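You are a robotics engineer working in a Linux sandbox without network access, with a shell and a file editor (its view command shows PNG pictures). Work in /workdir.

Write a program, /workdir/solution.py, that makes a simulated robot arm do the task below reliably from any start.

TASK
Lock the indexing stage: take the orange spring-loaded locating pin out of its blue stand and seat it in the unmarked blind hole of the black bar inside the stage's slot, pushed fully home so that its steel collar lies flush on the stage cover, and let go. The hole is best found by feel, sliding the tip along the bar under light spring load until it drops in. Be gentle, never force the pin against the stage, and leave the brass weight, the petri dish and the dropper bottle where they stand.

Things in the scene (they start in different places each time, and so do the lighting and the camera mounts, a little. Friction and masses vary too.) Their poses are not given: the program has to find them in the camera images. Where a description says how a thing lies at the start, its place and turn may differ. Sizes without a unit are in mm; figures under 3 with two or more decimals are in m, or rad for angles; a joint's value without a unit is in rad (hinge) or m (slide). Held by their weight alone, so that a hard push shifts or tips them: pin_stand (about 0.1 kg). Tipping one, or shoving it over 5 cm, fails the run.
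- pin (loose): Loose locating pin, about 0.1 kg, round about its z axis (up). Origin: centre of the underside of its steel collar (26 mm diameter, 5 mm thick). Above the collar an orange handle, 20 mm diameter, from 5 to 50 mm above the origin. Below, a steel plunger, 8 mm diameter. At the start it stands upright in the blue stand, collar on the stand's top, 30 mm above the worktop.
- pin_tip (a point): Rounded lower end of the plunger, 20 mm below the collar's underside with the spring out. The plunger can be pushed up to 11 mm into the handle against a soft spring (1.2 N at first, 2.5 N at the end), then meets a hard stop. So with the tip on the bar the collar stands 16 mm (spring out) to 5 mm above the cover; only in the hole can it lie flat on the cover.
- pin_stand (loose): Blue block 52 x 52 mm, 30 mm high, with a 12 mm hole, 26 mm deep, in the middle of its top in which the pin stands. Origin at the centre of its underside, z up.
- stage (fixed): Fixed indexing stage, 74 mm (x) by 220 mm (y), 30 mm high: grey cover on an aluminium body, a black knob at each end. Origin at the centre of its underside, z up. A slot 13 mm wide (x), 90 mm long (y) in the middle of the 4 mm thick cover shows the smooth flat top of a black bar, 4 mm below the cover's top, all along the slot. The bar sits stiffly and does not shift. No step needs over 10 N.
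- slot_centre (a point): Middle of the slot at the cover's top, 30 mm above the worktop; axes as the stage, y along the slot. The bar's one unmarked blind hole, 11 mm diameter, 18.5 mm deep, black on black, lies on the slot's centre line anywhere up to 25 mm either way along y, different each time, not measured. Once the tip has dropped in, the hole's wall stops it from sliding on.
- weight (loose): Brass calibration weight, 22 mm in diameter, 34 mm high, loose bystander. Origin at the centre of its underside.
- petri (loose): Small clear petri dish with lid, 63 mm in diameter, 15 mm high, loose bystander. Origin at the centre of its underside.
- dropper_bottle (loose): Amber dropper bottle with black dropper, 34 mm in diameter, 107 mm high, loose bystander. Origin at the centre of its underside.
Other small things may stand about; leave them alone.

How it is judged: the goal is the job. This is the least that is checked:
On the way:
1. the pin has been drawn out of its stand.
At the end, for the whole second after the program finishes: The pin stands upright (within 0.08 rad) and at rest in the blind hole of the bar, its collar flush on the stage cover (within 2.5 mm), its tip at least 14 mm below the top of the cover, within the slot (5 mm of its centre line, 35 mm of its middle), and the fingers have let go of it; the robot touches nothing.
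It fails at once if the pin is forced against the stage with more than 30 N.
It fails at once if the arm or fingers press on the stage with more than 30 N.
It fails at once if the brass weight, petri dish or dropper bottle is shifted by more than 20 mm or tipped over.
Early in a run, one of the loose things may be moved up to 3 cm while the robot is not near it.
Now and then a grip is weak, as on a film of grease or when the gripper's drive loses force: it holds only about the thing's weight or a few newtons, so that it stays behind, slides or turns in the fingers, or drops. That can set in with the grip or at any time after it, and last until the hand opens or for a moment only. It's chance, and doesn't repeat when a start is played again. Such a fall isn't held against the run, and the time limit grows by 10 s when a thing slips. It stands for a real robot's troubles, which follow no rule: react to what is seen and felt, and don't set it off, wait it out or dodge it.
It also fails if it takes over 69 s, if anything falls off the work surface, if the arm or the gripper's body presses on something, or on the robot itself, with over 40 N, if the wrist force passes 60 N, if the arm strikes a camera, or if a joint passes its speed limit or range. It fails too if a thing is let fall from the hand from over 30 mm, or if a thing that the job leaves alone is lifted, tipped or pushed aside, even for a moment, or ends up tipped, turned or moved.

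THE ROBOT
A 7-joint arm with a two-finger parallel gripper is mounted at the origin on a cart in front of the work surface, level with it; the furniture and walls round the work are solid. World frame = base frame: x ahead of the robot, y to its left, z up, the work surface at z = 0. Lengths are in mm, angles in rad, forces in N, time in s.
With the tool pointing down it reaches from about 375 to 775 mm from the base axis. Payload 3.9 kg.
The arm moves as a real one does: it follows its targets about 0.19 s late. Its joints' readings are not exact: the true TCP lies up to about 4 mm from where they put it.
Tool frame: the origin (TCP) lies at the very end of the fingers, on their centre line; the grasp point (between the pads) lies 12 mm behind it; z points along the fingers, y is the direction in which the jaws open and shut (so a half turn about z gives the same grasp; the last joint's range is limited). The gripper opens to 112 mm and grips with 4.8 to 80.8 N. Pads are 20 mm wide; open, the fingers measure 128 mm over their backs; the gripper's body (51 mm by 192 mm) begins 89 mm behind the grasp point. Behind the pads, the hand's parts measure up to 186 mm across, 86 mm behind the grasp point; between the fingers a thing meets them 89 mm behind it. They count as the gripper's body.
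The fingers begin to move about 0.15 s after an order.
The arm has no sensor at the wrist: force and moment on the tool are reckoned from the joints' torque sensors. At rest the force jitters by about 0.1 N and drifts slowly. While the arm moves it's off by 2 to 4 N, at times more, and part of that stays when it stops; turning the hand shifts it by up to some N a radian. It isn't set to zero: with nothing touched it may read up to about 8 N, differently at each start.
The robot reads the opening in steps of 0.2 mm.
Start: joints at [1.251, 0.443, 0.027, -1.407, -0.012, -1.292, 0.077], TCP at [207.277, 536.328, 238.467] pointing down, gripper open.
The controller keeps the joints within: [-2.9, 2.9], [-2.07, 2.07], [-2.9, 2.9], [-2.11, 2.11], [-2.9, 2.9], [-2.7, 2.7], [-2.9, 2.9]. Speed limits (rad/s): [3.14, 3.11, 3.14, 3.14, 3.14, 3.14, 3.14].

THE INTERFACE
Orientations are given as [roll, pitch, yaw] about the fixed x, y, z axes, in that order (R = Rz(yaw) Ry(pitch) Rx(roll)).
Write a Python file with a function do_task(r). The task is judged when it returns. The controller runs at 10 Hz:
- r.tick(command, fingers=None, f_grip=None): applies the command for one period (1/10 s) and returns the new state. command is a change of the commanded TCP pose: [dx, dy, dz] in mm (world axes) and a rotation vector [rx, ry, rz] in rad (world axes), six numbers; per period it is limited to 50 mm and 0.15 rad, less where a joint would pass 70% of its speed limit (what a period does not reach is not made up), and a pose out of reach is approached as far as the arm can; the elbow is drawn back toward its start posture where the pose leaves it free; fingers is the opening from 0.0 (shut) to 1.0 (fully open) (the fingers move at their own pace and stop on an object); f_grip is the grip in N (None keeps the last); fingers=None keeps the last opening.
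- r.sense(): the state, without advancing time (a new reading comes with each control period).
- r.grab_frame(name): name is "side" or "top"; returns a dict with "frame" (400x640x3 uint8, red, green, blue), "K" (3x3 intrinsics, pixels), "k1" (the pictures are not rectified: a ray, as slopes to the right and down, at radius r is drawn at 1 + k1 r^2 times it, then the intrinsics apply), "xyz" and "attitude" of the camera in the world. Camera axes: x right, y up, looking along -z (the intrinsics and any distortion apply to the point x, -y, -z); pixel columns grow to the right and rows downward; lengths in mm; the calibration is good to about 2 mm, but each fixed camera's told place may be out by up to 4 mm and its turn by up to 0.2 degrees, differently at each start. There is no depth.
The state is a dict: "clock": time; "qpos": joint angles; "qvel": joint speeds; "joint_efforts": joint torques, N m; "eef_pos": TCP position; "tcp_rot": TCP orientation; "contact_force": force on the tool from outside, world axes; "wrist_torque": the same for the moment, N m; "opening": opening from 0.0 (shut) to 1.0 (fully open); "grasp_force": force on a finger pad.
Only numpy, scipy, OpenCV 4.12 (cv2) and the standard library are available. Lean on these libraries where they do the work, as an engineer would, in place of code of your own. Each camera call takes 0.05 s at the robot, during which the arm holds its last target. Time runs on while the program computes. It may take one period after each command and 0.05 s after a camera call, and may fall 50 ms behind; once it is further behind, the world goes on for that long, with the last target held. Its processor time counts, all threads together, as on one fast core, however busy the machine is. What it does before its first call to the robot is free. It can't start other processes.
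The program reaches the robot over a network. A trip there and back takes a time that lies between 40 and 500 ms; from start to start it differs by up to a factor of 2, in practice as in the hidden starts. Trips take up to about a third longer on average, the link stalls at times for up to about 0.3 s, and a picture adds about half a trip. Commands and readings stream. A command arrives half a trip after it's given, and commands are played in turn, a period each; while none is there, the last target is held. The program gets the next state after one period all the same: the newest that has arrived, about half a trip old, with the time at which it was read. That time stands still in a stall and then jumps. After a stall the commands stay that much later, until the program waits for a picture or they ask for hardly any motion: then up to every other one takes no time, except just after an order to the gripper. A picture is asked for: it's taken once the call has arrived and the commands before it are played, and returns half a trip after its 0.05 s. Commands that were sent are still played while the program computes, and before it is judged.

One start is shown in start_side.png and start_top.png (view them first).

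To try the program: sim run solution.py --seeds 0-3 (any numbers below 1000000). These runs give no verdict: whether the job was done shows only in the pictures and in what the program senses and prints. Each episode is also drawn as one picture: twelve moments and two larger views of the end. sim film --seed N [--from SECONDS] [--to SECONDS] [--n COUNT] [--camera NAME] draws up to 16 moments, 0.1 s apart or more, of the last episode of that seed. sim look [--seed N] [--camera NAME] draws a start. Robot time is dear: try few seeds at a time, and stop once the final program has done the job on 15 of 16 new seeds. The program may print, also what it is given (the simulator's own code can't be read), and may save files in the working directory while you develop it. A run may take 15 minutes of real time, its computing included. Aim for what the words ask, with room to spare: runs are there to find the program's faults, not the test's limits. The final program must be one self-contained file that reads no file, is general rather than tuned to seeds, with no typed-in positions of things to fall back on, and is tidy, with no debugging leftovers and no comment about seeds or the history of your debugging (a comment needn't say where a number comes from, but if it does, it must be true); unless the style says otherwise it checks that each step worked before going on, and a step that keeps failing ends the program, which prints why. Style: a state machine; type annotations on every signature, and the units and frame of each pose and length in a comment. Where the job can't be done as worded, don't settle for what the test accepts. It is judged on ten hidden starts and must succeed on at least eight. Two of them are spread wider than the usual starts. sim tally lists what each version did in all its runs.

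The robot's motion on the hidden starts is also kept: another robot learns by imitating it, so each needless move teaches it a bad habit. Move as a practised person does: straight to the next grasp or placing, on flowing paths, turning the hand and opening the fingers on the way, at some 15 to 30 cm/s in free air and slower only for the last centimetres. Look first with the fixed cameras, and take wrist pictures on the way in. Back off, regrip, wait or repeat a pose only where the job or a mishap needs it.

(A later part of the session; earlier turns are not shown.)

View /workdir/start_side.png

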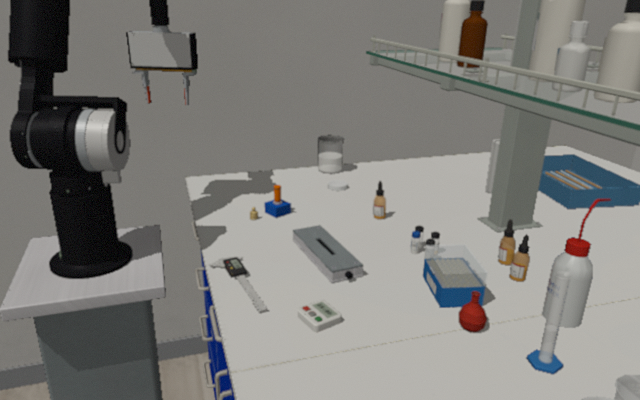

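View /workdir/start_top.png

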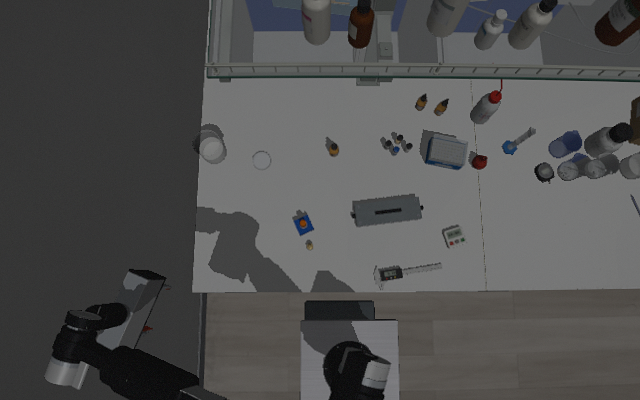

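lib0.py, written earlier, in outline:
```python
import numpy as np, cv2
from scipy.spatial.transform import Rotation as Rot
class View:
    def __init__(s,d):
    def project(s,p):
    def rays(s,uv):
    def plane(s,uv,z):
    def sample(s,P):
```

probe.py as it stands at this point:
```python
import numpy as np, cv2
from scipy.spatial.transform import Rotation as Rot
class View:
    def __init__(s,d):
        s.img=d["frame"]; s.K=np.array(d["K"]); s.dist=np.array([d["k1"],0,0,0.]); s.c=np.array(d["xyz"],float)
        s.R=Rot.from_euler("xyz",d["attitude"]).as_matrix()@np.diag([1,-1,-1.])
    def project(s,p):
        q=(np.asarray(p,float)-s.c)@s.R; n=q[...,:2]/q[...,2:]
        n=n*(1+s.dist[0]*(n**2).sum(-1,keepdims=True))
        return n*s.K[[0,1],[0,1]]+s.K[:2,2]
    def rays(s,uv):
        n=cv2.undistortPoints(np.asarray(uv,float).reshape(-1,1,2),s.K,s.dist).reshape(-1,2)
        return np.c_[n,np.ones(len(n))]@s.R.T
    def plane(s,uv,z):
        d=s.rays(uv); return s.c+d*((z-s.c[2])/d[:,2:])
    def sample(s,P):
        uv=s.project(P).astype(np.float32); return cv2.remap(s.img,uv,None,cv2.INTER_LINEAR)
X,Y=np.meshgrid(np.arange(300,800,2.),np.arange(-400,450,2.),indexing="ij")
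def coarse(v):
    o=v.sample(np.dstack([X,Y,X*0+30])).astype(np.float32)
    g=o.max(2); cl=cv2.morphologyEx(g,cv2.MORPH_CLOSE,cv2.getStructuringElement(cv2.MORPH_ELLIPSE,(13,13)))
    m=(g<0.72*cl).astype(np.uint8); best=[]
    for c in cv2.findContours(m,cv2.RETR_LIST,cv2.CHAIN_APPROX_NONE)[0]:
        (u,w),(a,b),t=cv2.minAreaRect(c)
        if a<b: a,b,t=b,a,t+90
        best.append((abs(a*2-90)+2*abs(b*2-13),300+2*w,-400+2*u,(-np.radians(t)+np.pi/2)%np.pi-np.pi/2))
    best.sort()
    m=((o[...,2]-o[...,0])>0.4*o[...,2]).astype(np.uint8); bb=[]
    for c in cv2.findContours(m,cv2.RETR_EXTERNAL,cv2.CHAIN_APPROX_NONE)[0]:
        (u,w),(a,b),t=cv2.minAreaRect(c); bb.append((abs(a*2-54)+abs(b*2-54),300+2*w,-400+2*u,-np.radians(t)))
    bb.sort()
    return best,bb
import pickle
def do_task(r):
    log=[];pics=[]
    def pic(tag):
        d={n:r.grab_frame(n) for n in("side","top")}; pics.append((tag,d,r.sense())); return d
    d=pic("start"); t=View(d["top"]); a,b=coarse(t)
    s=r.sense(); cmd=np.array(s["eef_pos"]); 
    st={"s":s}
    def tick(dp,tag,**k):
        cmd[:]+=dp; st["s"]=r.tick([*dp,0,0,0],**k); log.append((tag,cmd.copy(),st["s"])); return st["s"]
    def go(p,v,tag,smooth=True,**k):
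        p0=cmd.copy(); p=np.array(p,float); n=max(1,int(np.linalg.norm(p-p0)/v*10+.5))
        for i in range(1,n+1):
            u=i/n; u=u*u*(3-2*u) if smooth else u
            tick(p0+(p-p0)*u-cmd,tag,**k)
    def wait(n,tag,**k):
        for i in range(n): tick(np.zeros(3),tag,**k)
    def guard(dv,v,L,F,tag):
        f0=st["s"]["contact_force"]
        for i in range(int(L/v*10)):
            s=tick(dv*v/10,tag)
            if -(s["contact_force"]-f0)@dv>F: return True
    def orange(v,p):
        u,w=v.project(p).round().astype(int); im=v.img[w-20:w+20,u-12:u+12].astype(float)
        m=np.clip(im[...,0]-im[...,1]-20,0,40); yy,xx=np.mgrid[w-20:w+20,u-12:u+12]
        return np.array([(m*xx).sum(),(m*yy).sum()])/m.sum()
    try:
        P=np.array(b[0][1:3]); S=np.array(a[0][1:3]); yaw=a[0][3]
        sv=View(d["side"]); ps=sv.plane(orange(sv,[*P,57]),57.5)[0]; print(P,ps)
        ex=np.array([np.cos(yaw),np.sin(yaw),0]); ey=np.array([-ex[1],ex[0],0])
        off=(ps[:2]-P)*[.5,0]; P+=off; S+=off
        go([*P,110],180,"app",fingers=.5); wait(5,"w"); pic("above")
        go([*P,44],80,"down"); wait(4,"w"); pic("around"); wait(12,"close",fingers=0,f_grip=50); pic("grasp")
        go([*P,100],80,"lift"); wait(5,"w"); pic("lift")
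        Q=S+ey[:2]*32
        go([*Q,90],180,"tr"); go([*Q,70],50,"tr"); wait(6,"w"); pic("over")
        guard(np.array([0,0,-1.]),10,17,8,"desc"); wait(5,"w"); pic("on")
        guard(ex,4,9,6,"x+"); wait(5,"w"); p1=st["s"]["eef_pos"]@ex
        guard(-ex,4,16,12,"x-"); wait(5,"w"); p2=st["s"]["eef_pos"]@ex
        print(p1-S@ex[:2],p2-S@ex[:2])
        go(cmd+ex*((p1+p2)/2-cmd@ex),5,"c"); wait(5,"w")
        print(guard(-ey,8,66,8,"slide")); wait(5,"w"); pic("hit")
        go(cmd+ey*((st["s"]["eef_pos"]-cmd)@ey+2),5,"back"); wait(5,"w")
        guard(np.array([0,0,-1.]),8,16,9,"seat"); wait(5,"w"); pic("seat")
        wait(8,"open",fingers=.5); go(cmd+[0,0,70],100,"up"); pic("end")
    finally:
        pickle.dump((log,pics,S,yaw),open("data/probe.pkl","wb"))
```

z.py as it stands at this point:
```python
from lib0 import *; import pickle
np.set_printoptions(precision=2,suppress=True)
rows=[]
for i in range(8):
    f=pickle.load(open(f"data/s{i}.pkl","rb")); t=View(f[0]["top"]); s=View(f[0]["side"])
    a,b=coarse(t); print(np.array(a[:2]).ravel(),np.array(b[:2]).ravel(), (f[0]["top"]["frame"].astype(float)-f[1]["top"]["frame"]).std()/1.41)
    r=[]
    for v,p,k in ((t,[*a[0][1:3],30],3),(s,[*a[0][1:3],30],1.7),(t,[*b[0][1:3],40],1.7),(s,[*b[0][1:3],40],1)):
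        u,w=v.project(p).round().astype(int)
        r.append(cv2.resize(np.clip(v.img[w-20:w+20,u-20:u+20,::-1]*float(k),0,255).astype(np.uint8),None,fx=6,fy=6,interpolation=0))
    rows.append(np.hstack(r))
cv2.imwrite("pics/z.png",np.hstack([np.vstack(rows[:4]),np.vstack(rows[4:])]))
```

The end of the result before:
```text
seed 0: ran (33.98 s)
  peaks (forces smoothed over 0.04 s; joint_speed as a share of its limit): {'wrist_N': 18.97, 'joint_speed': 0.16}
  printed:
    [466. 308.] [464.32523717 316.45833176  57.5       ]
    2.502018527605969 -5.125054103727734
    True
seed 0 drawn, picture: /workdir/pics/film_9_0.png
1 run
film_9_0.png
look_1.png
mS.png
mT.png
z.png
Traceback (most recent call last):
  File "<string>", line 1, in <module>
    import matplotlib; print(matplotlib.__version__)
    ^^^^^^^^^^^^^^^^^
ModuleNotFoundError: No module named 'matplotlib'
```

```bash
cd /workdir; cat > pl.py <<'E'
from lib0 import *; import pickle
np.set_printoptions(precision=2,suppress=True,linewidth=200,formatter={"float":lambda x:"%6.2f"%x})
log,pics,S,yaw=pickle.load(open("data/probe.pkl","rb"))
R=Rot.from_euler("z",yaw).as_matrix(); o=np.array([*S,0])
for t,c,s in log: print("%5s %5.2f"%(t,s["clock"]),(c-o)@R,(s["eef_pos"]-c)@R,s["contact_force"]@R,"%.1f %.0f"%(s["opening"]*112,s["grasp_force"]))
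r=[]
for t,d,s in pics:
    v=View(d["side"]); u,w=v.project(s["eef_pos"]).round().astype(int); 
    a=cv2.resize(v.img[w-35:w+35,u-30:u+30,::-1],None,fx=6,fy=6,interpolation=0); cv2.putText(a,t,(5,20),0,.7,(0,255,0)); r.append(a)
cv2.imwrite("pics/z.png",np.vstack([np.hstack(r[:5]),np.hstack(r[5:10])]))
E
python3 pl.py | sed 's/  */ /g'
```

View /workdir/pics/z.png

View /workdir/pics/film_9_0.png

```text
 app 0.48 [-602.51 363.06 236.92] [ -2.43 0.55 0.92] [ 1.00 1.97 -2.50] 112.0 0
 app 0.57 [-595.55 361.45 234.26] [ -9.41 2.18 3.60] [ 0.95 2.09 -2.49] 112.0 0
 app 0.68 [-584.55 358.92 230.08] [-20.40 4.66 7.74] [ 0.31 2.64 -2.02] 108.4 0
 app 0.78 [-570.04 355.58 224.55] [-32.41 7.31 11.68] [ -1.61 3.40 -2.39] 97.6 0
 app 0.88 [-552.51 351.54 217.87] [-41.22 9.57 15.31] [ -0.38 1.84 -1.76] 85.2 0
 app 0.98 [-532.46 346.92 210.23] [-48.47 11.50 18.62] [ 0.50 3.49 -2.91] 72.7 0
 app 1.08 [-510.39 341.84 201.82] [-54.68 13.19 21.36] [ -0.41 1.80 -2.95] 60.4 0
 app 1.18 [-486.82 336.41 192.84] [-60.11 14.62 23.63] [ -0.55 3.27 -2.75] 56.6 0
 app 1.28 [-462.23 330.75 183.48] [-64.47 15.78 25.42] [ -0.68 1.85 -1.33] 56.1 0
 app 1.38 [-437.15 324.97 173.92] [-69.36 16.96 27.39] [ -0.84 2.10 -4.60] 56.1 0
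 app 1.48 [-412.06 319.20 164.37] [-69.28 17.10 28.65] [ -0.23 1.76 -3.79] 56.1 0
 app 1.58 [-387.48 313.54 155.00] [-70.47 17.85 31.52] [ 0.07 3.05 -2.54] 55.9 0
 app 1.68 [-363.91 308.11 146.02] [-71.74 18.57 33.49] [ -1.26 3.17 -3.37] 55.9 0
 app 1.78 [-341.84 303.02 137.61] [-67.08 17.55 31.95] [ -0.32 2.53 -2.26] 55.9 0
 app 1.88 [-321.79 298.41 129.98] [-62.89 16.55 30.36] [ 0.01 2.71 -4.08] 55.9 0
 app 1.98 [-304.26 294.37 123.30] [-57.21 15.21 28.22] [ 0.72 3.74 -3.82] 55.9 0
 app 2.08 [-289.74 291.03 117.77] [-50.04 13.43 25.50] [ -0.48 1.81 -3.79] 55.9 0
 app 2.18 [-278.75 288.49 113.58] [-41.48 11.14 22.10] [ 0.19 2.96 -2.97] 55.9 0
 app 2.28 [-271.79 286.89 110.93] [-31.60 7.45 17.61] [ -1.54 3.34 -2.85] 55.9 0
 app 2.38 [-269.36 286.33 110.00] [-20.33 2.69 11.52] [ -0.61 1.75 -5.13] 55.9 0
 w 2.48 [-269.36 286.33 110.00] [-10.11 0.14 6.61] [ 0.54 2.07 -3.79] 55.9 0
 w 2.58 [-269.36 286.33 110.00] [ -2.31 -1.30 3.14] [ 1.93 2.73 -3.07] 55.9 0
 w 2.68 [-269.36 286.33 110.00] [ -0.40 -0.96 1.59] [ 1.14 2.47 -3.45] 55.9 0
 w 2.78 [-269.36 286.33 110.00] [ -0.67 -0.09 0.98] [ 0.69 2.50 -3.86] 55.9 0
 w 2.88 [-269.36 286.33 110.00] [ -1.07 0.46 0.79] [ 0.82 2.01 -3.34] 55.9 0
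 down 3.36 [-269.36 286.33 107.16] [ -0.02 0.59 3.47] [ 1.36 2.47 -3.53] 55.9 0
 down 3.47 [-269.36 286.33 99.69] [ 0.10 0.78 10.94] [ 0.55 2.60 -3.15] 55.9 0
 down 3.57 [-269.36 286.33 89.12] [ 0.63 1.92 20.99] [ -0.04 2.30 -2.81] 55.9 0
 down 3.66 [-269.36 286.33 77.00] [ 1.28 3.27 29.88] [ 0.91 2.14 -3.40] 55.9 0
 down 3.77 [-269.36 286.33 64.88] [ 0.81 2.31 32.86] [ 0.21 1.81 -3.09] 55.9 0
 down 3.87 [-269.36 286.33 54.31] [ 0.47 1.41 32.35] [ -0.49 1.26 -2.87] 55.9 0
 down 3.97 [-269.36 286.33 46.84] [ 0.28 0.89 27.96] [ -1.09 2.04 -3.24] 55.9 0
 down 4.06 [-269.36 286.33 44.00] [ 0.17 0.53 20.33] [ -1.39 3.67 -2.90] 55.9 0
 w 4.17 [-269.36 286.33 44.00] [ 0.02 0.19 10.13] [ -0.57 3.32 -3.53] 55.9 0
 w 4.27 [-269.36 286.33 44.00] [ -0.13 0.10 4.24] [ 1.43 2.70 -3.71] 55.9 0
 w 4.36 [-269.36 286.33 44.00] [ -0.19 0.23 1.89] [ 0.27 2.10 -5.05] 55.9 0
 w 4.47 [-269.36 286.33 44.00] [ 0.07 0.43 1.22] [ 0.35 2.10 -4.57] 55.9 0
close 4.95 [-269.36 286.33 44.00] [ 0.04 0.41 0.78] [ 0.06 1.99 -4.24] 55.9 0
close 5.05 [-269.36 286.33 44.00] [ 0.05 0.43 0.78] [ -0.01 1.83 -4.14] 55.9 0
close 5.14 [-269.36 286.33 44.00] [ 0.04 0.36 0.74] [ 0.08 1.75 -4.29] 53.3 0
close 5.25 [-269.36 286.33 44.00] [ -0.01 0.37 0.68] [ -0.02 1.36 -4.01] 41.4 0
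close 5.35 [-269.36 286.33 44.00] [ -0.03 0.29 0.58] [ -0.06 1.86 -3.92] 29.1 0
close 5.44 [-269.36 286.33 44.00] [ -0.14 0.34 0.51] [ -0.22 1.52 -2.59] 18.9 50
close 5.55 [-269.36 286.33 44.00] [ -0.06 0.39 0.49] [ -0.37 1.05 -1.54] 18.9 50
close 5.65 [-269.36 286.33 44.00] [ 0.02 0.42 0.50] [ -0.92 0.74 0.02] 18.9 50
close 5.74 [-269.36 286.33 44.00] [ 0.06 0.43 0.49] [ -0.92 0.39 1.64] 18.9 50
close 5.85 [-269.36 286.33 44.00] [ 0.05 0.46 0.46] [ -1.65 -0.24 3.65] 18.9 50
close 5.94 [-269.36 286.33 44.00] [ 0.08 0.51 0.46] [ -1.84 -0.70 5.12] 18.9 50
close 6.05 [-269.36 286.33 44.00] [ 0.10 0.55 0.44] [ -2.34 -1.22 7.10] 18.9 50
 lift 6.53 [-269.36 286.33 47.10] [ 0.15 0.58 -2.70] [ -3.14 -1.52 13.37] 18.9 50
 lift 6.63 [-269.36 286.33 55.10] [ 0.12 0.56 -10.72] [ -3.34 -1.48 13.48] 18.9 50
 lift 6.73 [-269.36 286.33 66.04] [ 0.14 0.51 -21.64] [ -2.11 0.47 11.74] 18.9 50
 lift 6.83 [-269.36 286.33 77.96] [ -0.77 -1.33 -32.42] [ -0.24 1.99 -7.28] 18.9 50
 lift 6.92 [-269.36 286.33 88.90] [ -1.88 -3.77 -37.03] [ -1.02 2.55 -5.19] 18.9 50
 lift 7.03 [-269.36 286.33 96.90] [ -0.87 -1.98 -31.09] [ 0.71 1.36 -6.27] 18.9 50
 lift 7.13 [-269.36 286.33 100.00] [ -0.06 -0.54 -20.94] [ -0.95 3.15 -3.12] 18.9 50
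 w 7.23 [-269.36 286.33 100.00] [ 0.17 0.21 -10.30] [ 0.47 3.96 -4.84] 18.9 50
 w 7.33 [-269.36 286.33 100.00] [ -0.03 0.62 -4.04] [ 1.06 1.54 -5.04] 18.9 50
 w 7.43 [-269.36 286.33 100.00] [ -0.02 0.51 -0.82] [ 1.38 1.39 -5.12] 18.9 50
 w 7.53 [-269.36 286.33 100.00] [ -0.09 0.28 -0.12] [ 1.69 2.17 -5.19] 18.9 50
 w 7.62 [-269.36 286.33 100.00] [ -0.11 0.18 0.06] [ 1.62 2.61 -5.57] 18.9 50
 tr 8.10 [-267.58 284.66 99.93] [ -1.74 1.98 0.64] [ 1.88 3.32 -5.30] 18.9 50
 tr 8.21 [-262.49 279.85 99.75] [ -6.80 6.77 0.87] [ 1.62 3.02 -5.09] 18.9 50
 tr 8.31 [-254.44 272.24 99.45] [-13.83 13.95 1.45] [ 0.40 2.62 -4.26] 18.9 50
 tr 8.41 [-243.76 262.16 99.05] [-21.20 22.55 2.72] [ -0.53 2.82 -3.94] 18.9 50
 tr 8.51 [-230.82 249.94 98.57] [-29.01 29.10 3.07] [ 0.06 4.20 -4.20] 18.9 50
 tr 8.61 [-215.96 235.91 98.02] [-36.14 35.20 2.57] [ -0.46 2.19 -5.04] 18.9 50
 tr 8.71 [-199.52 220.39 97.41] [-40.95 39.87 2.51] [ -0.58 2.81 -4.01] 18.9 50
 tr 8.81 [-181.87 203.72 96.75] [-44.77 43.60 2.72] [ -0.73 2.86 -4.47] 18.9 50
 tr 8.91 [-163.34 186.23 96.06] [-48.24 47.05 2.88] [ 0.17 2.24 -4.00] 18.9 50
 tr 9.01 [-144.29 168.24 95.36] [-50.75 49.58 3.04] [ -1.33 0.65 -4.00] 18.9 50
 tr 9.10 [-125.07 150.09 94.64] [-53.92 52.70 3.21] [ -0.37 2.28 -5.33] 18.9 50
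 tr 9.20 [-106.01 132.10 93.94] [-55.32 54.11 3.54] [ 0.23 1.85 -3.38] 18.9 50
 tr 9.31 [-87.49 114.61 93.25] [-54.26 52.28 4.33] [ 0.00 1.98 -4.42] 18.9 50
 tr 9.41 [-69.83 97.94 92.59] [-54.00 50.08 5.28] [ -1.51 0.86 -4.67] 18.9 50
 tr 9.45 [-53.40 82.42 91.98] [-62.37 58.33 6.15] [ -0.63 1.86 -3.95] 18.9 50
 tr 9.60 [-38.54 68.39 91.43] [-48.14 47.33 6.32] [ 0.08 1.14 -3.77] 18.9 50
 tr 9.71 [-25.59 56.17 90.95] [-42.12 41.09 6.16] [ 0.04 1.15 -4.95] 18.9 50
 tr 9.81 [-14.92 46.09 90.55] [-36.44 35.00 6.05] [ 1.39 2.00 -2.85] 18.9 50
 tr 9.91 [ -6.86 38.48 90.25] [-29.78 27.79 5.92] [ 0.28 1.73 -2.05] 18.9 50
 tr 10.01 [ -1.77 33.68 90.07] [-22.25 19.82 5.75] [ -0.91 0.35 -5.22] 18.9 50
 tr 10.11 [ -0.00 32.00 90.00] [-14.32 12.81 4.76] [ -0.75 3.35 -2.10] 18.9 50
 tr 10.21 [ -0.00 32.00 86.88] [ -7.30 6.80 6.12] [ 0.38 1.61 -4.83] 18.9 50
 tr 10.31 [ -0.00 32.00 80.00] [ -3.00 2.80 11.54] [ 1.26 1.42 -3.77] 18.9 50
 tr 10.41 [ -0.00 32.00 73.12] [ -1.50 1.01 16.48] [ 0.37 2.36 -3.43] 18.9 50
 tr 10.50 [ -0.00 32.00 70.00] [ -1.12 0.60 16.52] [ -0.93 2.77 -3.79] 18.9 50
 w 10.61 [ -0.00 32.00 70.00] [ 1.63 1.93 11.23] [ 0.95 2.80 -3.14] 18.9 50
 w 10.71 [ -0.00 32.00 70.00] [ 0.82 1.36 5.41] [ 0.31 2.21 -3.20] 18.9 50
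 w 10.81 [ -0.00 32.00 70.00] [ 0.21 0.83 2.23] [ -0.42 2.24 -2.86] 18.9 50
 w 10.90 [ -0.00 32.00 70.00] [ 0.21 0.65 1.32] [ -0.59 2.62 -2.51] 18.9 50
 w 11.00 [ -0.00 32.00 70.00] [ 0.18 0.53 0.95] [ -0.39 2.78 -3.36] 18.9 50
 w 11.11 [ -0.00 32.00 70.00] [ 0.09 0.42 0.67] [ -0.64 2.18 -3.50] 18.9 50
 desc 11.59 [ -0.00 32.00 69.00] [ -0.12 0.24 1.17] [ -1.04 2.01 -3.90] 18.9 50
 desc 11.69 [ -0.00 32.00 68.00] [ -0.08 0.28 2.15] [ -1.06 1.92 -3.93] 18.9 50
 desc 11.79 [ -0.00 32.00 67.00] [ -0.02 0.33 2.97] [ -0.59 2.14 -4.32] 18.9 50
 desc 11.88 [ -0.00 32.00 66.00] [ 0.09 0.42 3.71] [ -0.36 2.09 -4.24] 18.9 50
 desc 11.99 [ -0.00 32.00 65.00] [ 0.28 0.52 4.35] [ 0.03 2.44 -4.47] 18.9 50
 desc 12.09 [ -0.00 32.00 64.00] [ 0.40 0.54 4.57] [ 0.16 2.42 -4.20] 18.9 50
 desc 12.18 [ -0.00 32.00 63.00] [ 0.19 0.46 4.18] [ -0.01 2.44 -5.06] 18.9 50
 desc 12.29 [ -0.00 32.00 62.00] [ 0.06 0.39 3.72] [ -1.02 2.67 -4.42] 18.9 50
 desc 12.39 [ -0.00 32.00 61.00] [ 0.03 0.36 3.56] [ -1.32 2.38 -3.75] 18.9 50
 desc 12.48 [ -0.00 32.00 60.00] [ 0.03 0.36 3.61] [ -0.27 2.94 -3.84] 18.9 50
 desc 12.59 [ -0.00 32.00 59.00] [ 0.02 0.34 3.51] [ -0.41 3.41 -3.98] 18.9 50
 desc 12.69 [ -0.00 32.00 58.00] [ 0.00 0.34 3.49] [ -0.36 3.16 -4.15] 18.9 50
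 desc 12.78 [ -0.00 32.00 57.00] [ 0.01 0.33 3.59] [ 0.02 3.98 -3.90] 18.9 50
 desc 12.89 [ -0.00 32.00 56.00] [ 0.07 0.36 3.64] [ 0.07 3.32 -2.35] 18.9 50
 desc 12.99 [ -0.00 32.00 55.00] [ 0.05 0.36 3.65] [ 0.49 2.74 -2.16] 18.9 50
 desc 13.09 [ -0.00 32.00 54.00] [ 0.06 0.37 3.62] [ 0.62 3.21 -1.81] 18.9 50
 desc 13.18 [ -0.00 32.00 53.00] [ 0.05 0.36 3.65] [ 0.30 3.01 -1.51] 18.9 50
 w 13.28 [ -0.00 32.00 53.00] [ 0.04 0.35 2.62] [ 0.58 1.61 -2.02] 18.9 50
 w 13.39 [ -0.00 32.00 53.00] [ 0.07 0.36 1.59] [ -0.28 1.58 -1.48] 18.9 50
 w 13.48 [ -0.00 32.00 53.00] [ 0.04 0.36 0.98] [ -1.39 1.76 -1.55] 18.9 50
 w 13.58 [ -0.00 32.00 53.00] [ 0.05 0.37 0.76] [ -1.24 1.86 -1.38] 18.9 50
 w 13.69 [ -0.00 32.00 53.00] [ 0.07 0.36 0.70] [ -1.08 1.82 -1.33] 18.9 50
 x+ 14.18 [ 0.40 32.00 53.00] [ -0.37 0.32 0.52] [ -1.03 1.93 -1.31] 18.9 50
 x+ 14.28 [ 0.80 32.00 53.00] [ -0.78 0.36 0.49] [ -1.21 1.92 -1.38] 18.9 50
 x+ 14.38 [ 1.20 32.00 53.00] [ -1.15 0.34 0.50] [ -1.31 1.91 -1.43] 18.9 50
 x+ 14.48 [ 1.60 32.00 53.00] [ -1.50 0.30 0.47] [ -1.32 1.95 -1.30] 18.9 50
 x+ 14.58 [ 2.00 32.00 53.00] [ -1.75 0.13 0.45] [ -1.34 2.00 -1.29] 18.9 50
 x+ 14.68 [ 2.40 32.00 53.00] [ -2.22 -0.21 -0.21] [ -0.87 2.51 -2.18] 18.9 50
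 x+ 14.78 [ 2.80 32.00 53.00] [ -2.44 -0.38 -0.60] [ -1.42 2.01 -2.09] 18.9 50
 x+ 14.88 [ 3.20 32.00 53.00] [ -1.63 -0.07 -0.26] [ -1.30 1.37 -1.93] 18.9 50
 x+ 14.97 [ 3.60 32.00 53.00] [ -1.94 -0.01 -0.10] [ -2.17 1.32 -2.09] 18.9 50
 x+ 15.08 [ 4.00 32.00 53.00] [ -2.17 0.04 0.02] [ -3.45 0.88 -1.82] 18.9 50
 x+ 15.18 [ 4.40 32.00 53.00] [ -2.38 0.05 0.07] [ -5.12 0.75 -1.68] 18.9 50
 x+ 15.28 [ 4.80 32.00 53.00] [ -2.66 0.09 0.07] [ -6.00 0.52 -1.60] 18.9 50
 x+ 15.38 [ 5.20 32.00 53.00] [ -2.96 0.06 -0.03] [ -6.77 0.22 -1.82] 18.9 50
 x+ 15.48 [ 5.60 32.00 53.00] [ -3.29 0.06 -0.11] [ -7.65 0.28 -1.73] 18.9 50
 w 15.57 [ 5.60 32.00 53.00] [ -3.21 0.03 -0.21] [ -7.67 0.08 -1.73] 18.9 50
 w 15.68 [ 5.60 32.00 53.00] [ -3.16 0.05 -0.29] [ -7.85 0.69 -1.90] 18.9 50
 w 15.78 [ 5.60 32.00 53.00] [ -3.11 0.03 -0.39] [ -8.10 1.02 -1.99] 18.9 50
 w 15.88 [ 5.60 32.00 53.00] [ -3.09 0.05 -0.40] [ -8.45 0.89 -1.83] 18.9 50
 w 15.98 [ 5.60 32.00 53.00] [ -3.10 0.05 -0.41] [ -8.57 1.17 -2.00] 18.9 50
 x- 16.07 [ 5.20 32.00 53.00] [ -2.72 0.06 -0.43] [ -8.64 1.02 -1.84] 18.9 50
 x- 16.18 [ 4.80 32.00 53.00] [ -2.28 0.07 -0.44] [ -8.67 0.88 -2.04] 18.9 50
 x- 16.28 [ 4.40 32.00 53.00] [ -1.90 0.10 -0.45] [ -8.90 0.80 -2.00] 18.9 50
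 x- 16.38 [ 4.00 32.00 53.00] [ -1.48 0.09 -0.44] [ -8.91 0.55 -1.92] 18.9 50
 x- 16.40 [ 3.60 32.00 53.00] [ -1.06 0.09 -0.42] [ -8.93 0.53 -1.94] 18.9 50
 x- 16.57 [ 3.20 32.00 53.00] [ -0.67 0.11 -0.44] [ -8.77 0.74 -1.99] 18.9 50
 x- 16.68 [ 2.80 32.00 53.00] [ -0.28 0.08 -0.45] [ -8.82 0.76 -1.96] 18.9 50
 x- 16.78 [ 2.40 32.00 53.00] [ 0.12 0.10 -0.43] [ -8.88 0.69 -2.11] 18.9 50
 x- 16.88 [ 2.00 32.00 53.00] [ 0.53 0.09 -0.43] [ -8.69 0.78 -2.02] 18.9 50
 x- 16.98 [ 1.60 32.00 53.00] [ 0.76 0.01 -0.58] [ -6.13 1.49 -2.10] 18.9 50
 x- 17.07 [ 1.20 32.00 53.00] [ 1.03 -0.07 -0.67] [ -5.06 2.23 -1.63] 18.9 50
 x- 17.18 [ 0.80 32.00 53.00] [ 1.39 -0.09 -1.01] [ -4.74 2.13 -1.79] 18.9 50
 x- 17.28 [ 0.40 32.00 53.00] [ 1.60 -0.50 -1.96] [ -3.10 2.60 -2.12] 18.9 50
 x- 17.38 [ -0.00 32.00 53.00] [ 1.87 -0.68 -1.88] [ -1.80 1.91 -2.28] 18.9 50
 x- 17.48 [ -0.40 32.00 53.00] [ 2.19 -0.78 -0.81] [ -1.58 0.40 -2.90] 18.9 50
 x- 17.58 [ -0.80 32.00 53.00] [ 2.48 -0.84 0.05] [ -1.27 0.30 -4.04] 18.9 50
 x- 17.68 [ -1.20 32.00 53.00] [ 2.64 -0.69 0.50] [ -0.48 -0.96 -4.42] 18.9 50
 x- 17.77 [ -1.60 32.00 53.00] [ 2.66 -0.28 0.72] [ -0.60 0.18 -4.13] 18.9 50
 x- 17.88 [ -2.00 32.00 53.00] [ 2.16 0.26 0.74] [ -0.55 0.75 -4.18] 18.9 50
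 x- 17.98 [ -2.40 32.00 53.00] [ 1.82 0.52 0.69] [ 0.20 0.84 -3.18] 18.9 50
 x- 18.08 [ -2.80 32.00 53.00] [ 1.63 0.72 0.66] [ 0.64 1.77 -2.75] 18.9 50
 x- 18.18 [ -3.20 32.00 53.00] [ 1.48 0.80 0.62] [ 0.68 1.83 -3.21] 18.9 50
 x- 18.28 [ -3.60 32.00 53.00] [ 1.42 0.84 0.62] [ 0.93 1.53 -3.32] 18.9 50
 x- 18.38 [ -4.00 32.00 53.00] [ 1.37 0.87 0.61] [ 1.08 1.22 -2.92] 18.9 50
 x- 18.48 [ -4.40 32.00 53.00] [ 1.34 0.87 0.58] [ 1.41 0.99 -2.55] 18.9 50
 x- 18.58 [ -4.80 32.00 53.00] [ 1.32 0.89 0.58] [ 1.41 1.39 -2.22] 18.9 50
 x- 18.68 [ -5.20 32.00 53.00] [ 1.51 0.44 0.65] [ 0.71 1.91 -2.54] 18.9 50
 x- 18.78 [ -5.60 32.00 53.00] [ 1.53 0.24 0.66] [ 0.58 1.71 -2.75] 18.9 50
 x- 18.88 [ -6.00 32.00 53.00] [ 1.64 0.22 0.68] [ 1.67 1.35 -2.78] 18.9 50
 x- 18.98 [ -6.40 32.00 53.00] [ 1.87 0.25 0.77] [ 2.59 1.12 -2.97] 18.9 50
 x- 19.08 [ -6.80 32.00 53.00] [ 2.12 0.28 0.83] [ 3.77 1.08 -2.81] 18.9 50
 w 19.18 [ -6.80 32.00 53.00] [ 1.98 0.28 0.91] [ 4.49 1.16 -2.92] 18.9 50
 w 19.28 [ -6.80 32.00 53.00] [ 1.83 0.28 1.01] [ 5.73 1.39 -2.98] 18.9 50
 w 19.38 [ -6.80 32.00 53.00] [ 1.70 0.31 1.09] [ 6.21 1.05 -3.27] 18.9 50
 w 19.48 [ -6.80 32.00 53.00] [ 1.70 0.31 1.14] [ 6.52 1.17 -3.33] 18.9 50
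 w 19.57 [ -6.80 32.00 53.00] [ 1.67 0.28 1.15] [ 6.76 1.37 -3.17] 18.9 50
 c 19.68 [ -6.67 32.00 53.00] [ 1.53 0.28 1.14] [ 6.71 1.34 -3.05] 18.9 50
 c 19.78 [ -6.32 32.00 53.00] [ 1.18 0.30 1.13] [ 6.83 1.48 -3.02] 18.9 50
 c 19.88 [ -5.80 32.00 53.00] [ 0.66 0.29 1.13] [ 6.70 1.39 -3.01] 18.9 50
 c 19.98 [ -5.15 32.00 53.00] [ 0.02 0.27 1.13] [ 6.67 1.26 -3.07] 18.9 50
 c 20.07 [ -4.43 32.00 53.00] [ -0.72 0.30 1.13] [ 6.72 1.39 -3.02] 18.9 50
 c 20.18 [ -3.68 32.00 53.00] [ -1.46 0.31 1.13] [ 6.75 1.41 -3.09] 18.9 50
 c 20.27 [ -2.96 32.00 53.00] [ -2.19 0.31 1.13] [ 6.73 1.31 -3.06] 18.9 50
 c 20.38 [ -2.31 32.00 53.00] [ -2.81 0.27 1.13] [ 6.75 1.39 -3.03] 18.9 50
 c 20.48 [ -1.79 32.00 53.00] [ -3.11 0.47 1.30] [ 4.12 1.25 -3.46] 18.9 50
 c 20.57 [ -1.44 32.00 53.00] [ -3.20 0.65 2.06] [ 2.30 1.71 -3.15] 18.9 50
 c 20.68 [ -1.31 32.00 53.00] [ -2.58 1.10 3.12] [ 1.07 2.29 -3.37] 18.9 50
 w 20.78 [ -1.31 32.00 53.00] [ -1.58 1.39 2.79] [ 0.13 3.06 -2.74] 18.9 50
 w 20.88 [ -1.31 32.00 53.00] [ -0.76 0.65 1.91] [ -0.13 2.41 -2.40] 18.9 50
 w 20.98 [ -1.31 32.00 53.00] [ -0.37 0.28 1.23] [ -0.50 2.33 -2.48] 18.9 50
 w 21.08 [ -1.31 32.00 53.00] [ -0.37 0.35 0.82] [ -0.38 2.07 -2.44] 18.9 50
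 w 21.18 [ -1.31 32.00 53.00] [ -0.31 0.31 0.66] [ -0.76 2.24 -2.17] 18.9 50
slide 21.28 [ -1.31 31.20 53.00] [ -0.26 1.17 0.60] [ -0.75 2.34 -1.94] 18.9 50
slide 21.38 [ -1.31 30.40 53.00] [ -0.21 2.02 0.60] [ -0.73 2.14 -1.88] 18.9 50
slide 21.48 [ -1.31 29.60 53.00] [ -0.18 2.75 0.58] [ -0.95 2.45 -1.94] 18.9 50
slide 21.57 [ -1.31 28.80 53.00] [ -0.05 3.35 0.60] [ -0.35 3.14 -2.37] 18.9 50
slide 21.68 [ -1.31 28.00 53.00] [ 0.18 3.65 0.58] [ -0.31 3.16 -2.87] 18.9 50
slide 21.78 [ -1.31 27.20 53.00] [ 0.42 3.85 0.58] [ -0.26 3.92 -2.61] 18.9 50
slide 21.88 [ -1.31 26.40 53.00] [ 0.69 4.03 0.57] [ -0.25 3.52 -1.85] 18.9 50
slide 21.98 [ -1.31 25.60 53.00] [ 0.50 3.94 0.30] [ -0.41 3.37 -1.91] 18.9 50
slide 22.07 [ -1.31 24.80 53.00] [ -0.43 3.60 -0.36] [ -0.32 3.40 -1.70] 18.9 50
slide 22.18 [ -1.31 24.00 53.00] [ -0.79 3.47 -1.00] [ 0.06 3.18 -2.13] 18.9 50
slide 22.28 [ -1.31 23.20 53.00] [ -0.94 3.45 -1.45] [ -0.74 3.49 -2.15] 18.9 50
slide 22.38 [ -1.31 22.40 53.00] [ -1.04 3.47 -1.45] [ -0.59 4.03 -2.04] 18.9 50
slide 22.48 [ -1.31 21.60 53.00] [ -0.85 3.64 -0.69] [ -0.73 3.65 -1.94] 18.9 50
slide 22.58 [ -1.31 20.80 53.00] [ -0.59 3.85 -0.07] [ -0.23 3.44 -2.21] 18.9 50
slide 22.68 [ -1.31 20.00 53.00] [ -0.42 4.03 0.28] [ -0.03 3.19 -2.90] 18.9 50
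slide 22.77 [ -1.31 19.20 53.00] [ -0.35 4.17 0.42] [ 0.38 3.57 -3.03] 18.9 50
slide 22.88 [ -1.31 18.40 53.00] [ -0.34 4.17 0.46] [ -0.20 4.36 -2.51] 18.9 50
slide 22.98 [ -1.31 17.60 53.00] [ -0.22 3.75 0.52] [ 0.21 3.17 -1.99] 18.9 50
slide 23.08 [ -1.31 16.80 53.00] [ -0.05 3.20 0.57] [ 1.00 2.09 -1.80] 18.9 50
slide 23.18 [ -1.31 16.00 53.00] [ 0.02 2.90 0.60] [ 0.05 1.95 -2.68] 18.9 50
slide 23.28 [ -1.31 15.20 53.00] [ 0.02 2.40 0.59] [ -0.28 0.03 -2.85] 18.9 50
slide 23.38 [ -1.31 14.40 53.00] [ -0.04 2.00 0.48] [ -0.08 0.64 -4.35] 18.9 50
slide 23.48 [ -1.31 13.60 53.00] [ 0.05 2.40 0.41] [ -0.33 2.77 -4.24] 18.9 50
slide 23.57 [ -1.31 12.80 53.00] [ 0.21 2.79 0.52] [ 0.20 2.27 -4.41] 18.9 50
slide 23.68 [ -1.31 12.00 53.00] [ 0.17 2.81 0.59] [ -0.33 1.59 -3.98] 18.9 50
slide 23.78 [ -1.31 11.20 53.00] [ 0.17 2.84 0.61] [ 0.20 1.55 -4.44] 18.9 50
slide 23.88 [ -1.31 10.40 53.00] [ 0.17 2.90 0.63] [ 0.18 1.62 -4.83] 18.9 50
slide 23.98 [ -1.31 9.60 53.00] [ 0.07 3.16 0.60] [ -0.13 2.07 -5.34] 18.9 50
slide 24.06 [ -1.31 8.80 53.00] [ -0.03 3.58 0.59] [ 0.47 2.36 -5.83] 18.9 50
slide 24.06 [ -1.31 8.00 53.00] [ -0.03 4.38 0.59] [ 0.47 2.36 -5.83] 18.9 50
slide 24.06 [ -1.31 7.20 53.00] [ -0.03 5.18 0.59] [ 0.47 2.36 -5.83] 18.9 50
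slide 24.38 [ -1.31 6.40 53.00] [ 0.09 4.80 0.69] [ 1.25 7.24 -5.10] 18.9 50
slide 24.48 [ -1.31 5.60 53.00] [ 0.10 5.42 0.69] [ 0.88 7.93 -5.26] 18.9 50
slide 24.58 [ -1.31 4.80 53.00] [ 0.11 6.07 0.71] [ 0.69 9.27 -4.84] 18.9 50
slide 24.68 [ -1.31 4.00 53.00] [ 0.17 6.59 0.74] [ -0.10 10.36 -4.71] 18.9 50
 w 24.78 [ -1.31 4.00 53.00] [ 0.19 6.27 0.72] [ -0.76 11.36 -4.98] 18.9 50
 w 24.88 [ -1.31 4.00 53.00] [ 0.24 6.00 0.78] [ -0.87 12.28 -5.10] 18.9 50
 w 24.98 [ -1.31 4.00 53.00] [ 0.25 5.65 0.79] [ -0.53 13.32 -5.21] 18.9 50
 w 25.08 [ -1.31 4.00 53.00] [ 0.25 5.39 0.80] [ -0.70 14.28 -5.89] 18.9 50
 w 25.18 [ -1.31 4.00 53.00] [ 0.29 5.29 0.83] [ -0.57 14.48 -6.08] 18.9 50
 back 25.73 [ -1.31 4.09 53.00] [ 0.28 5.13 0.80] [ -0.52 14.48 -5.74] 18.9 50
 back 25.82 [ -1.31 4.35 53.00] [ 0.29 4.89 0.81] [ -0.58 14.48 -5.89] 18.9 50
 back 25.93 [ -1.31 4.76 53.00] [ 0.28 4.50 0.81] [ -0.47 14.49 -5.71] 18.9 50
 back 26.02 [ -1.31 5.28 53.00] [ 0.29 3.98 0.79] [ -0.50 14.56 -5.79] 18.9 50
 back 26.12 [ -1.31 5.89 53.00] [ 0.28 3.38 0.81] [ -0.49 14.55 -5.81] 18.9 50
 back 26.22 [ -1.31 6.57 53.00] [ 0.29 2.66 0.81] [ -0.57 14.51 -5.83] 18.9 50
 back 26.32 [ -1.31 7.28 53.00] [ 0.29 1.98 0.80] [ -0.58 14.45 -5.81] 18.9 50
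 back 26.43 [ -1.31 8.01 53.00] [ 0.28 1.25 0.80] [ -0.38 14.29 -5.73] 18.9 50
 back 26.52 [ -1.31 8.73 53.00] [ 0.27 0.55 0.80] [ -0.51 14.40 -5.64] 18.9 50
 back 26.62 [ -1.31 9.40 53.00] [ 0.27 -0.15 0.80] [ -0.32 13.93 -5.91] 18.9 50
 back 26.73 [ -1.31 10.01 53.00] [ 0.30 -0.77 0.82] [ -0.47 14.03 -5.85] 18.9 50
 back 26.82 [ -1.31 10.53 53.00] [ 0.28 -1.28 0.80] [ -0.26 13.78 -5.80] 18.9 50
 back 26.92 [ -1.31 10.94 53.00] [ 0.27 -1.69 0.80] [ -0.34 13.70 -5.95] 18.9 50
 back 26.92 [ -1.31 11.20 53.00] [ 0.27 -1.95 0.80] [ -0.34 13.70 -5.95] 18.9 50
 back 26.92 [ -1.31 11.29 53.00] [ 0.27 -2.04 0.80] [ -0.34 13.70 -5.95] 18.9 50
 w 27.23 [ -1.31 11.29 53.00] [ 0.35 -1.55 0.97] [ -0.39 11.47 -6.24] 18.9 50
 w 27.32 [ -1.31 11.29 53.00] [ 0.39 -1.44 1.01] [ -0.04 11.14 -6.61] 18.9 50
 w 27.43 [ -1.31 11.29 53.00] [ 0.35 -1.37 1.00] [ -0.06 10.74 -6.29] 18.9 50
 w 27.52 [ -1.31 11.29 53.00] [ 0.38 -1.33 1.02] [ -0.19 10.63 -6.19] 18.9 50
 w 27.62 [ -1.31 11.29 53.00] [ 0.37 -1.32 1.02] [ -0.18 10.49 -6.25] 18.9 50
 seat 27.73 [ -1.31 11.29 52.20] [ 0.38 -1.32 1.81] [ -0.29 10.49 -6.34] 18.9 50
 seat 27.82 [ -1.31 11.29 51.40] [ 0.38 -1.32 2.64] [ -0.34 10.40 -6.31] 18.9 50
 seat 27.92 [ -1.31 11.29 50.60] [ 0.40 -1.36 3.44] [ -0.31 10.46 -6.22] 18.9 50
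 seat 28.02 [ -1.31 11.29 49.80] [ 0.37 -1.31 4.22] [ -0.28 10.48 -6.34] 18.9 50
 seat 28.12 [ -1.31 11.29 49.00] [ 0.39 -1.32 5.02] [ -0.26 10.60 -6.40] 18.9 50
 seat 28.23 [ -1.31 11.29 48.20] [ 0.41 -1.28 5.84] [ -0.30 10.44 -6.31] 18.9 50
 seat 28.32 [ -1.31 11.29 47.40] [ 0.36 -1.33 6.62] [ -0.41 10.50 -6.36] 18.9 50
 seat 28.42 [ -1.31 11.29 46.60] [ 0.53 -1.25 7.41] [ -1.61 10.09 -5.26] 18.9 50
 seat 28.42 [ -1.31 11.29 45.80] [ 0.53 -1.25 8.21] [ -1.61 10.09 -5.26] 18.9 50
 seat 28.42 [ -1.31 11.29 45.00] [ 0.53 -1.25 9.01] [ -1.61 10.09 -5.26] 18.9 50
 seat 28.72 [ -1.31 11.29 44.20] [ 1.04 -0.98 8.48] [ -2.52 10.92 -3.10] 18.9 50
 seat 28.82 [ -1.31 11.29 43.40] [ 1.12 -0.97 8.95] [ -3.39 11.07 -3.14] 18.9 50
 seat 28.93 [ -1.31 11.29 42.60] [ 1.25 -0.91 9.45] [ -3.70 10.73 -2.50] 18.9 50
 seat 29.02 [ -1.31 11.29 41.80] [ 1.39 -0.85 9.69] [ -4.16 10.79 -2.40] 18.9 50
 seat 29.12 [ -1.31 11.29 41.00] [ 1.49 -0.75 9.86] [ -4.45 10.25 -1.94] 18.9 50
 seat 29.23 [ -1.31 11.29 40.20] [ 1.58 -0.75 10.00] [ -5.37 9.84 -2.51] 18.9 50
 seat 29.32 [ -1.31 11.29 39.40] [ 1.53 -0.75 9.93] [ -4.79 10.44 -2.13] 18.9 50
 seat 29.43 [ -1.31 11.29 38.60] [ 1.55 -0.70 9.96] [ -5.20 10.91 -2.52] 18.9 50
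 seat 29.52 [ -1.31 11.29 37.80] [ 1.53 -0.70 9.95] [ -5.52 11.21 -2.34] 18.9 50
 seat 29.62 [ -1.31 11.29 37.00] [ 1.56 -0.66 9.99] [ -5.85 11.69 -2.72] 18.9 50
 w 29.73 [ -1.31 11.29 37.00] [ 1.56 -0.63 9.20] [ -5.69 12.42 -2.52] 18.9 50
 w 29.82 [ -1.31 11.29 37.00] [ 1.58 -0.65 8.41] [ -6.57 13.23 -1.93] 18.9 50
 w 29.93 [ -1.31 11.29 37.00] [ 1.56 -0.44 7.78] [ -7.39 12.10 3.71] 18.9 50
 w 30.02 [ -1.31 11.29 37.00] [ 1.56 -0.27 7.66] [ -8.37 11.59 8.53] 18.9 50
 w 30.12 [ -1.31 11.29 37.00] [ 1.58 -0.17 7.62] [ -8.84 11.46 10.31] 18.9 50
 open 30.77 [ -1.31 11.29 37.00] [ 1.67 -0.12 7.60] [ -8.82 11.19 11.25] 18.9 50
 open 30.87 [ -1.31 11.29 37.00] [ 1.65 -0.12 7.60] [ -8.81 11.26 11.40] 18.9 50
 open 30.97 [ -1.31 11.29 37.00] [ 2.52 -0.65 7.35] [ 0.15 1.55 -3.75] 21.8 0
 open 31.07 [ -1.31 11.29 37.00] [ 2.74 -1.97 5.88] [ 0.58 1.81 -3.75] 32.4 0
 open 31.16 [ -1.31 11.29 37.00] [ 2.14 -2.59 3.98] [ 0.60 2.78 -2.82] 43.8 0
 open 31.27 [ -1.31 11.29 37.00] [ 1.16 -2.03 2.22] [ 1.78 2.91 -4.21] 54.2 0
 open 31.36 [ -1.31 11.29 37.00] [ 0.57 -1.42 1.40] [ 1.39 2.67 -3.53] 55.6 0
 open 31.47 [ -1.31 11.29 37.00] [ 0.46 -0.80 0.95] [ 0.85 2.72 -3.64] 55.9 0
 up 31.56 [ -1.31 11.29 40.88] [ 0.30 -0.57 -3.09] [ 0.75 2.43 -3.41] 55.9 0
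 up 31.66 [ -1.31 11.29 50.88] [ 0.20 -0.47 -13.17] [ 0.78 2.30 -3.28] 55.9 0
 up 31.77 [ -1.31 11.29 64.55] [ 0.21 -0.42 -26.84] [ 1.26 2.67 -3.48] 55.9 0
 up 31.82 [ -1.31 11.29 79.45] [ -1.10 -1.05 -41.63] [ 1.08 2.25 -3.35] 55.9 0
 up 31.82 [ -1.31 11.29 93.12] [ -1.10 -1.05 -55.30] [ 1.08 2.25 -3.35] 55.9 0
 up 32.07 [ -1.31 11.29 103.12] [ -1.10 -0.98 -38.31] [ -0.27 2.03 -2.62] 55.9 0
 up 32.17 [ -1.31 11.29 107.00] [ 0.26 -0.55 -30.99] [ -0.23 1.10 -2.36] 55.9 0
```

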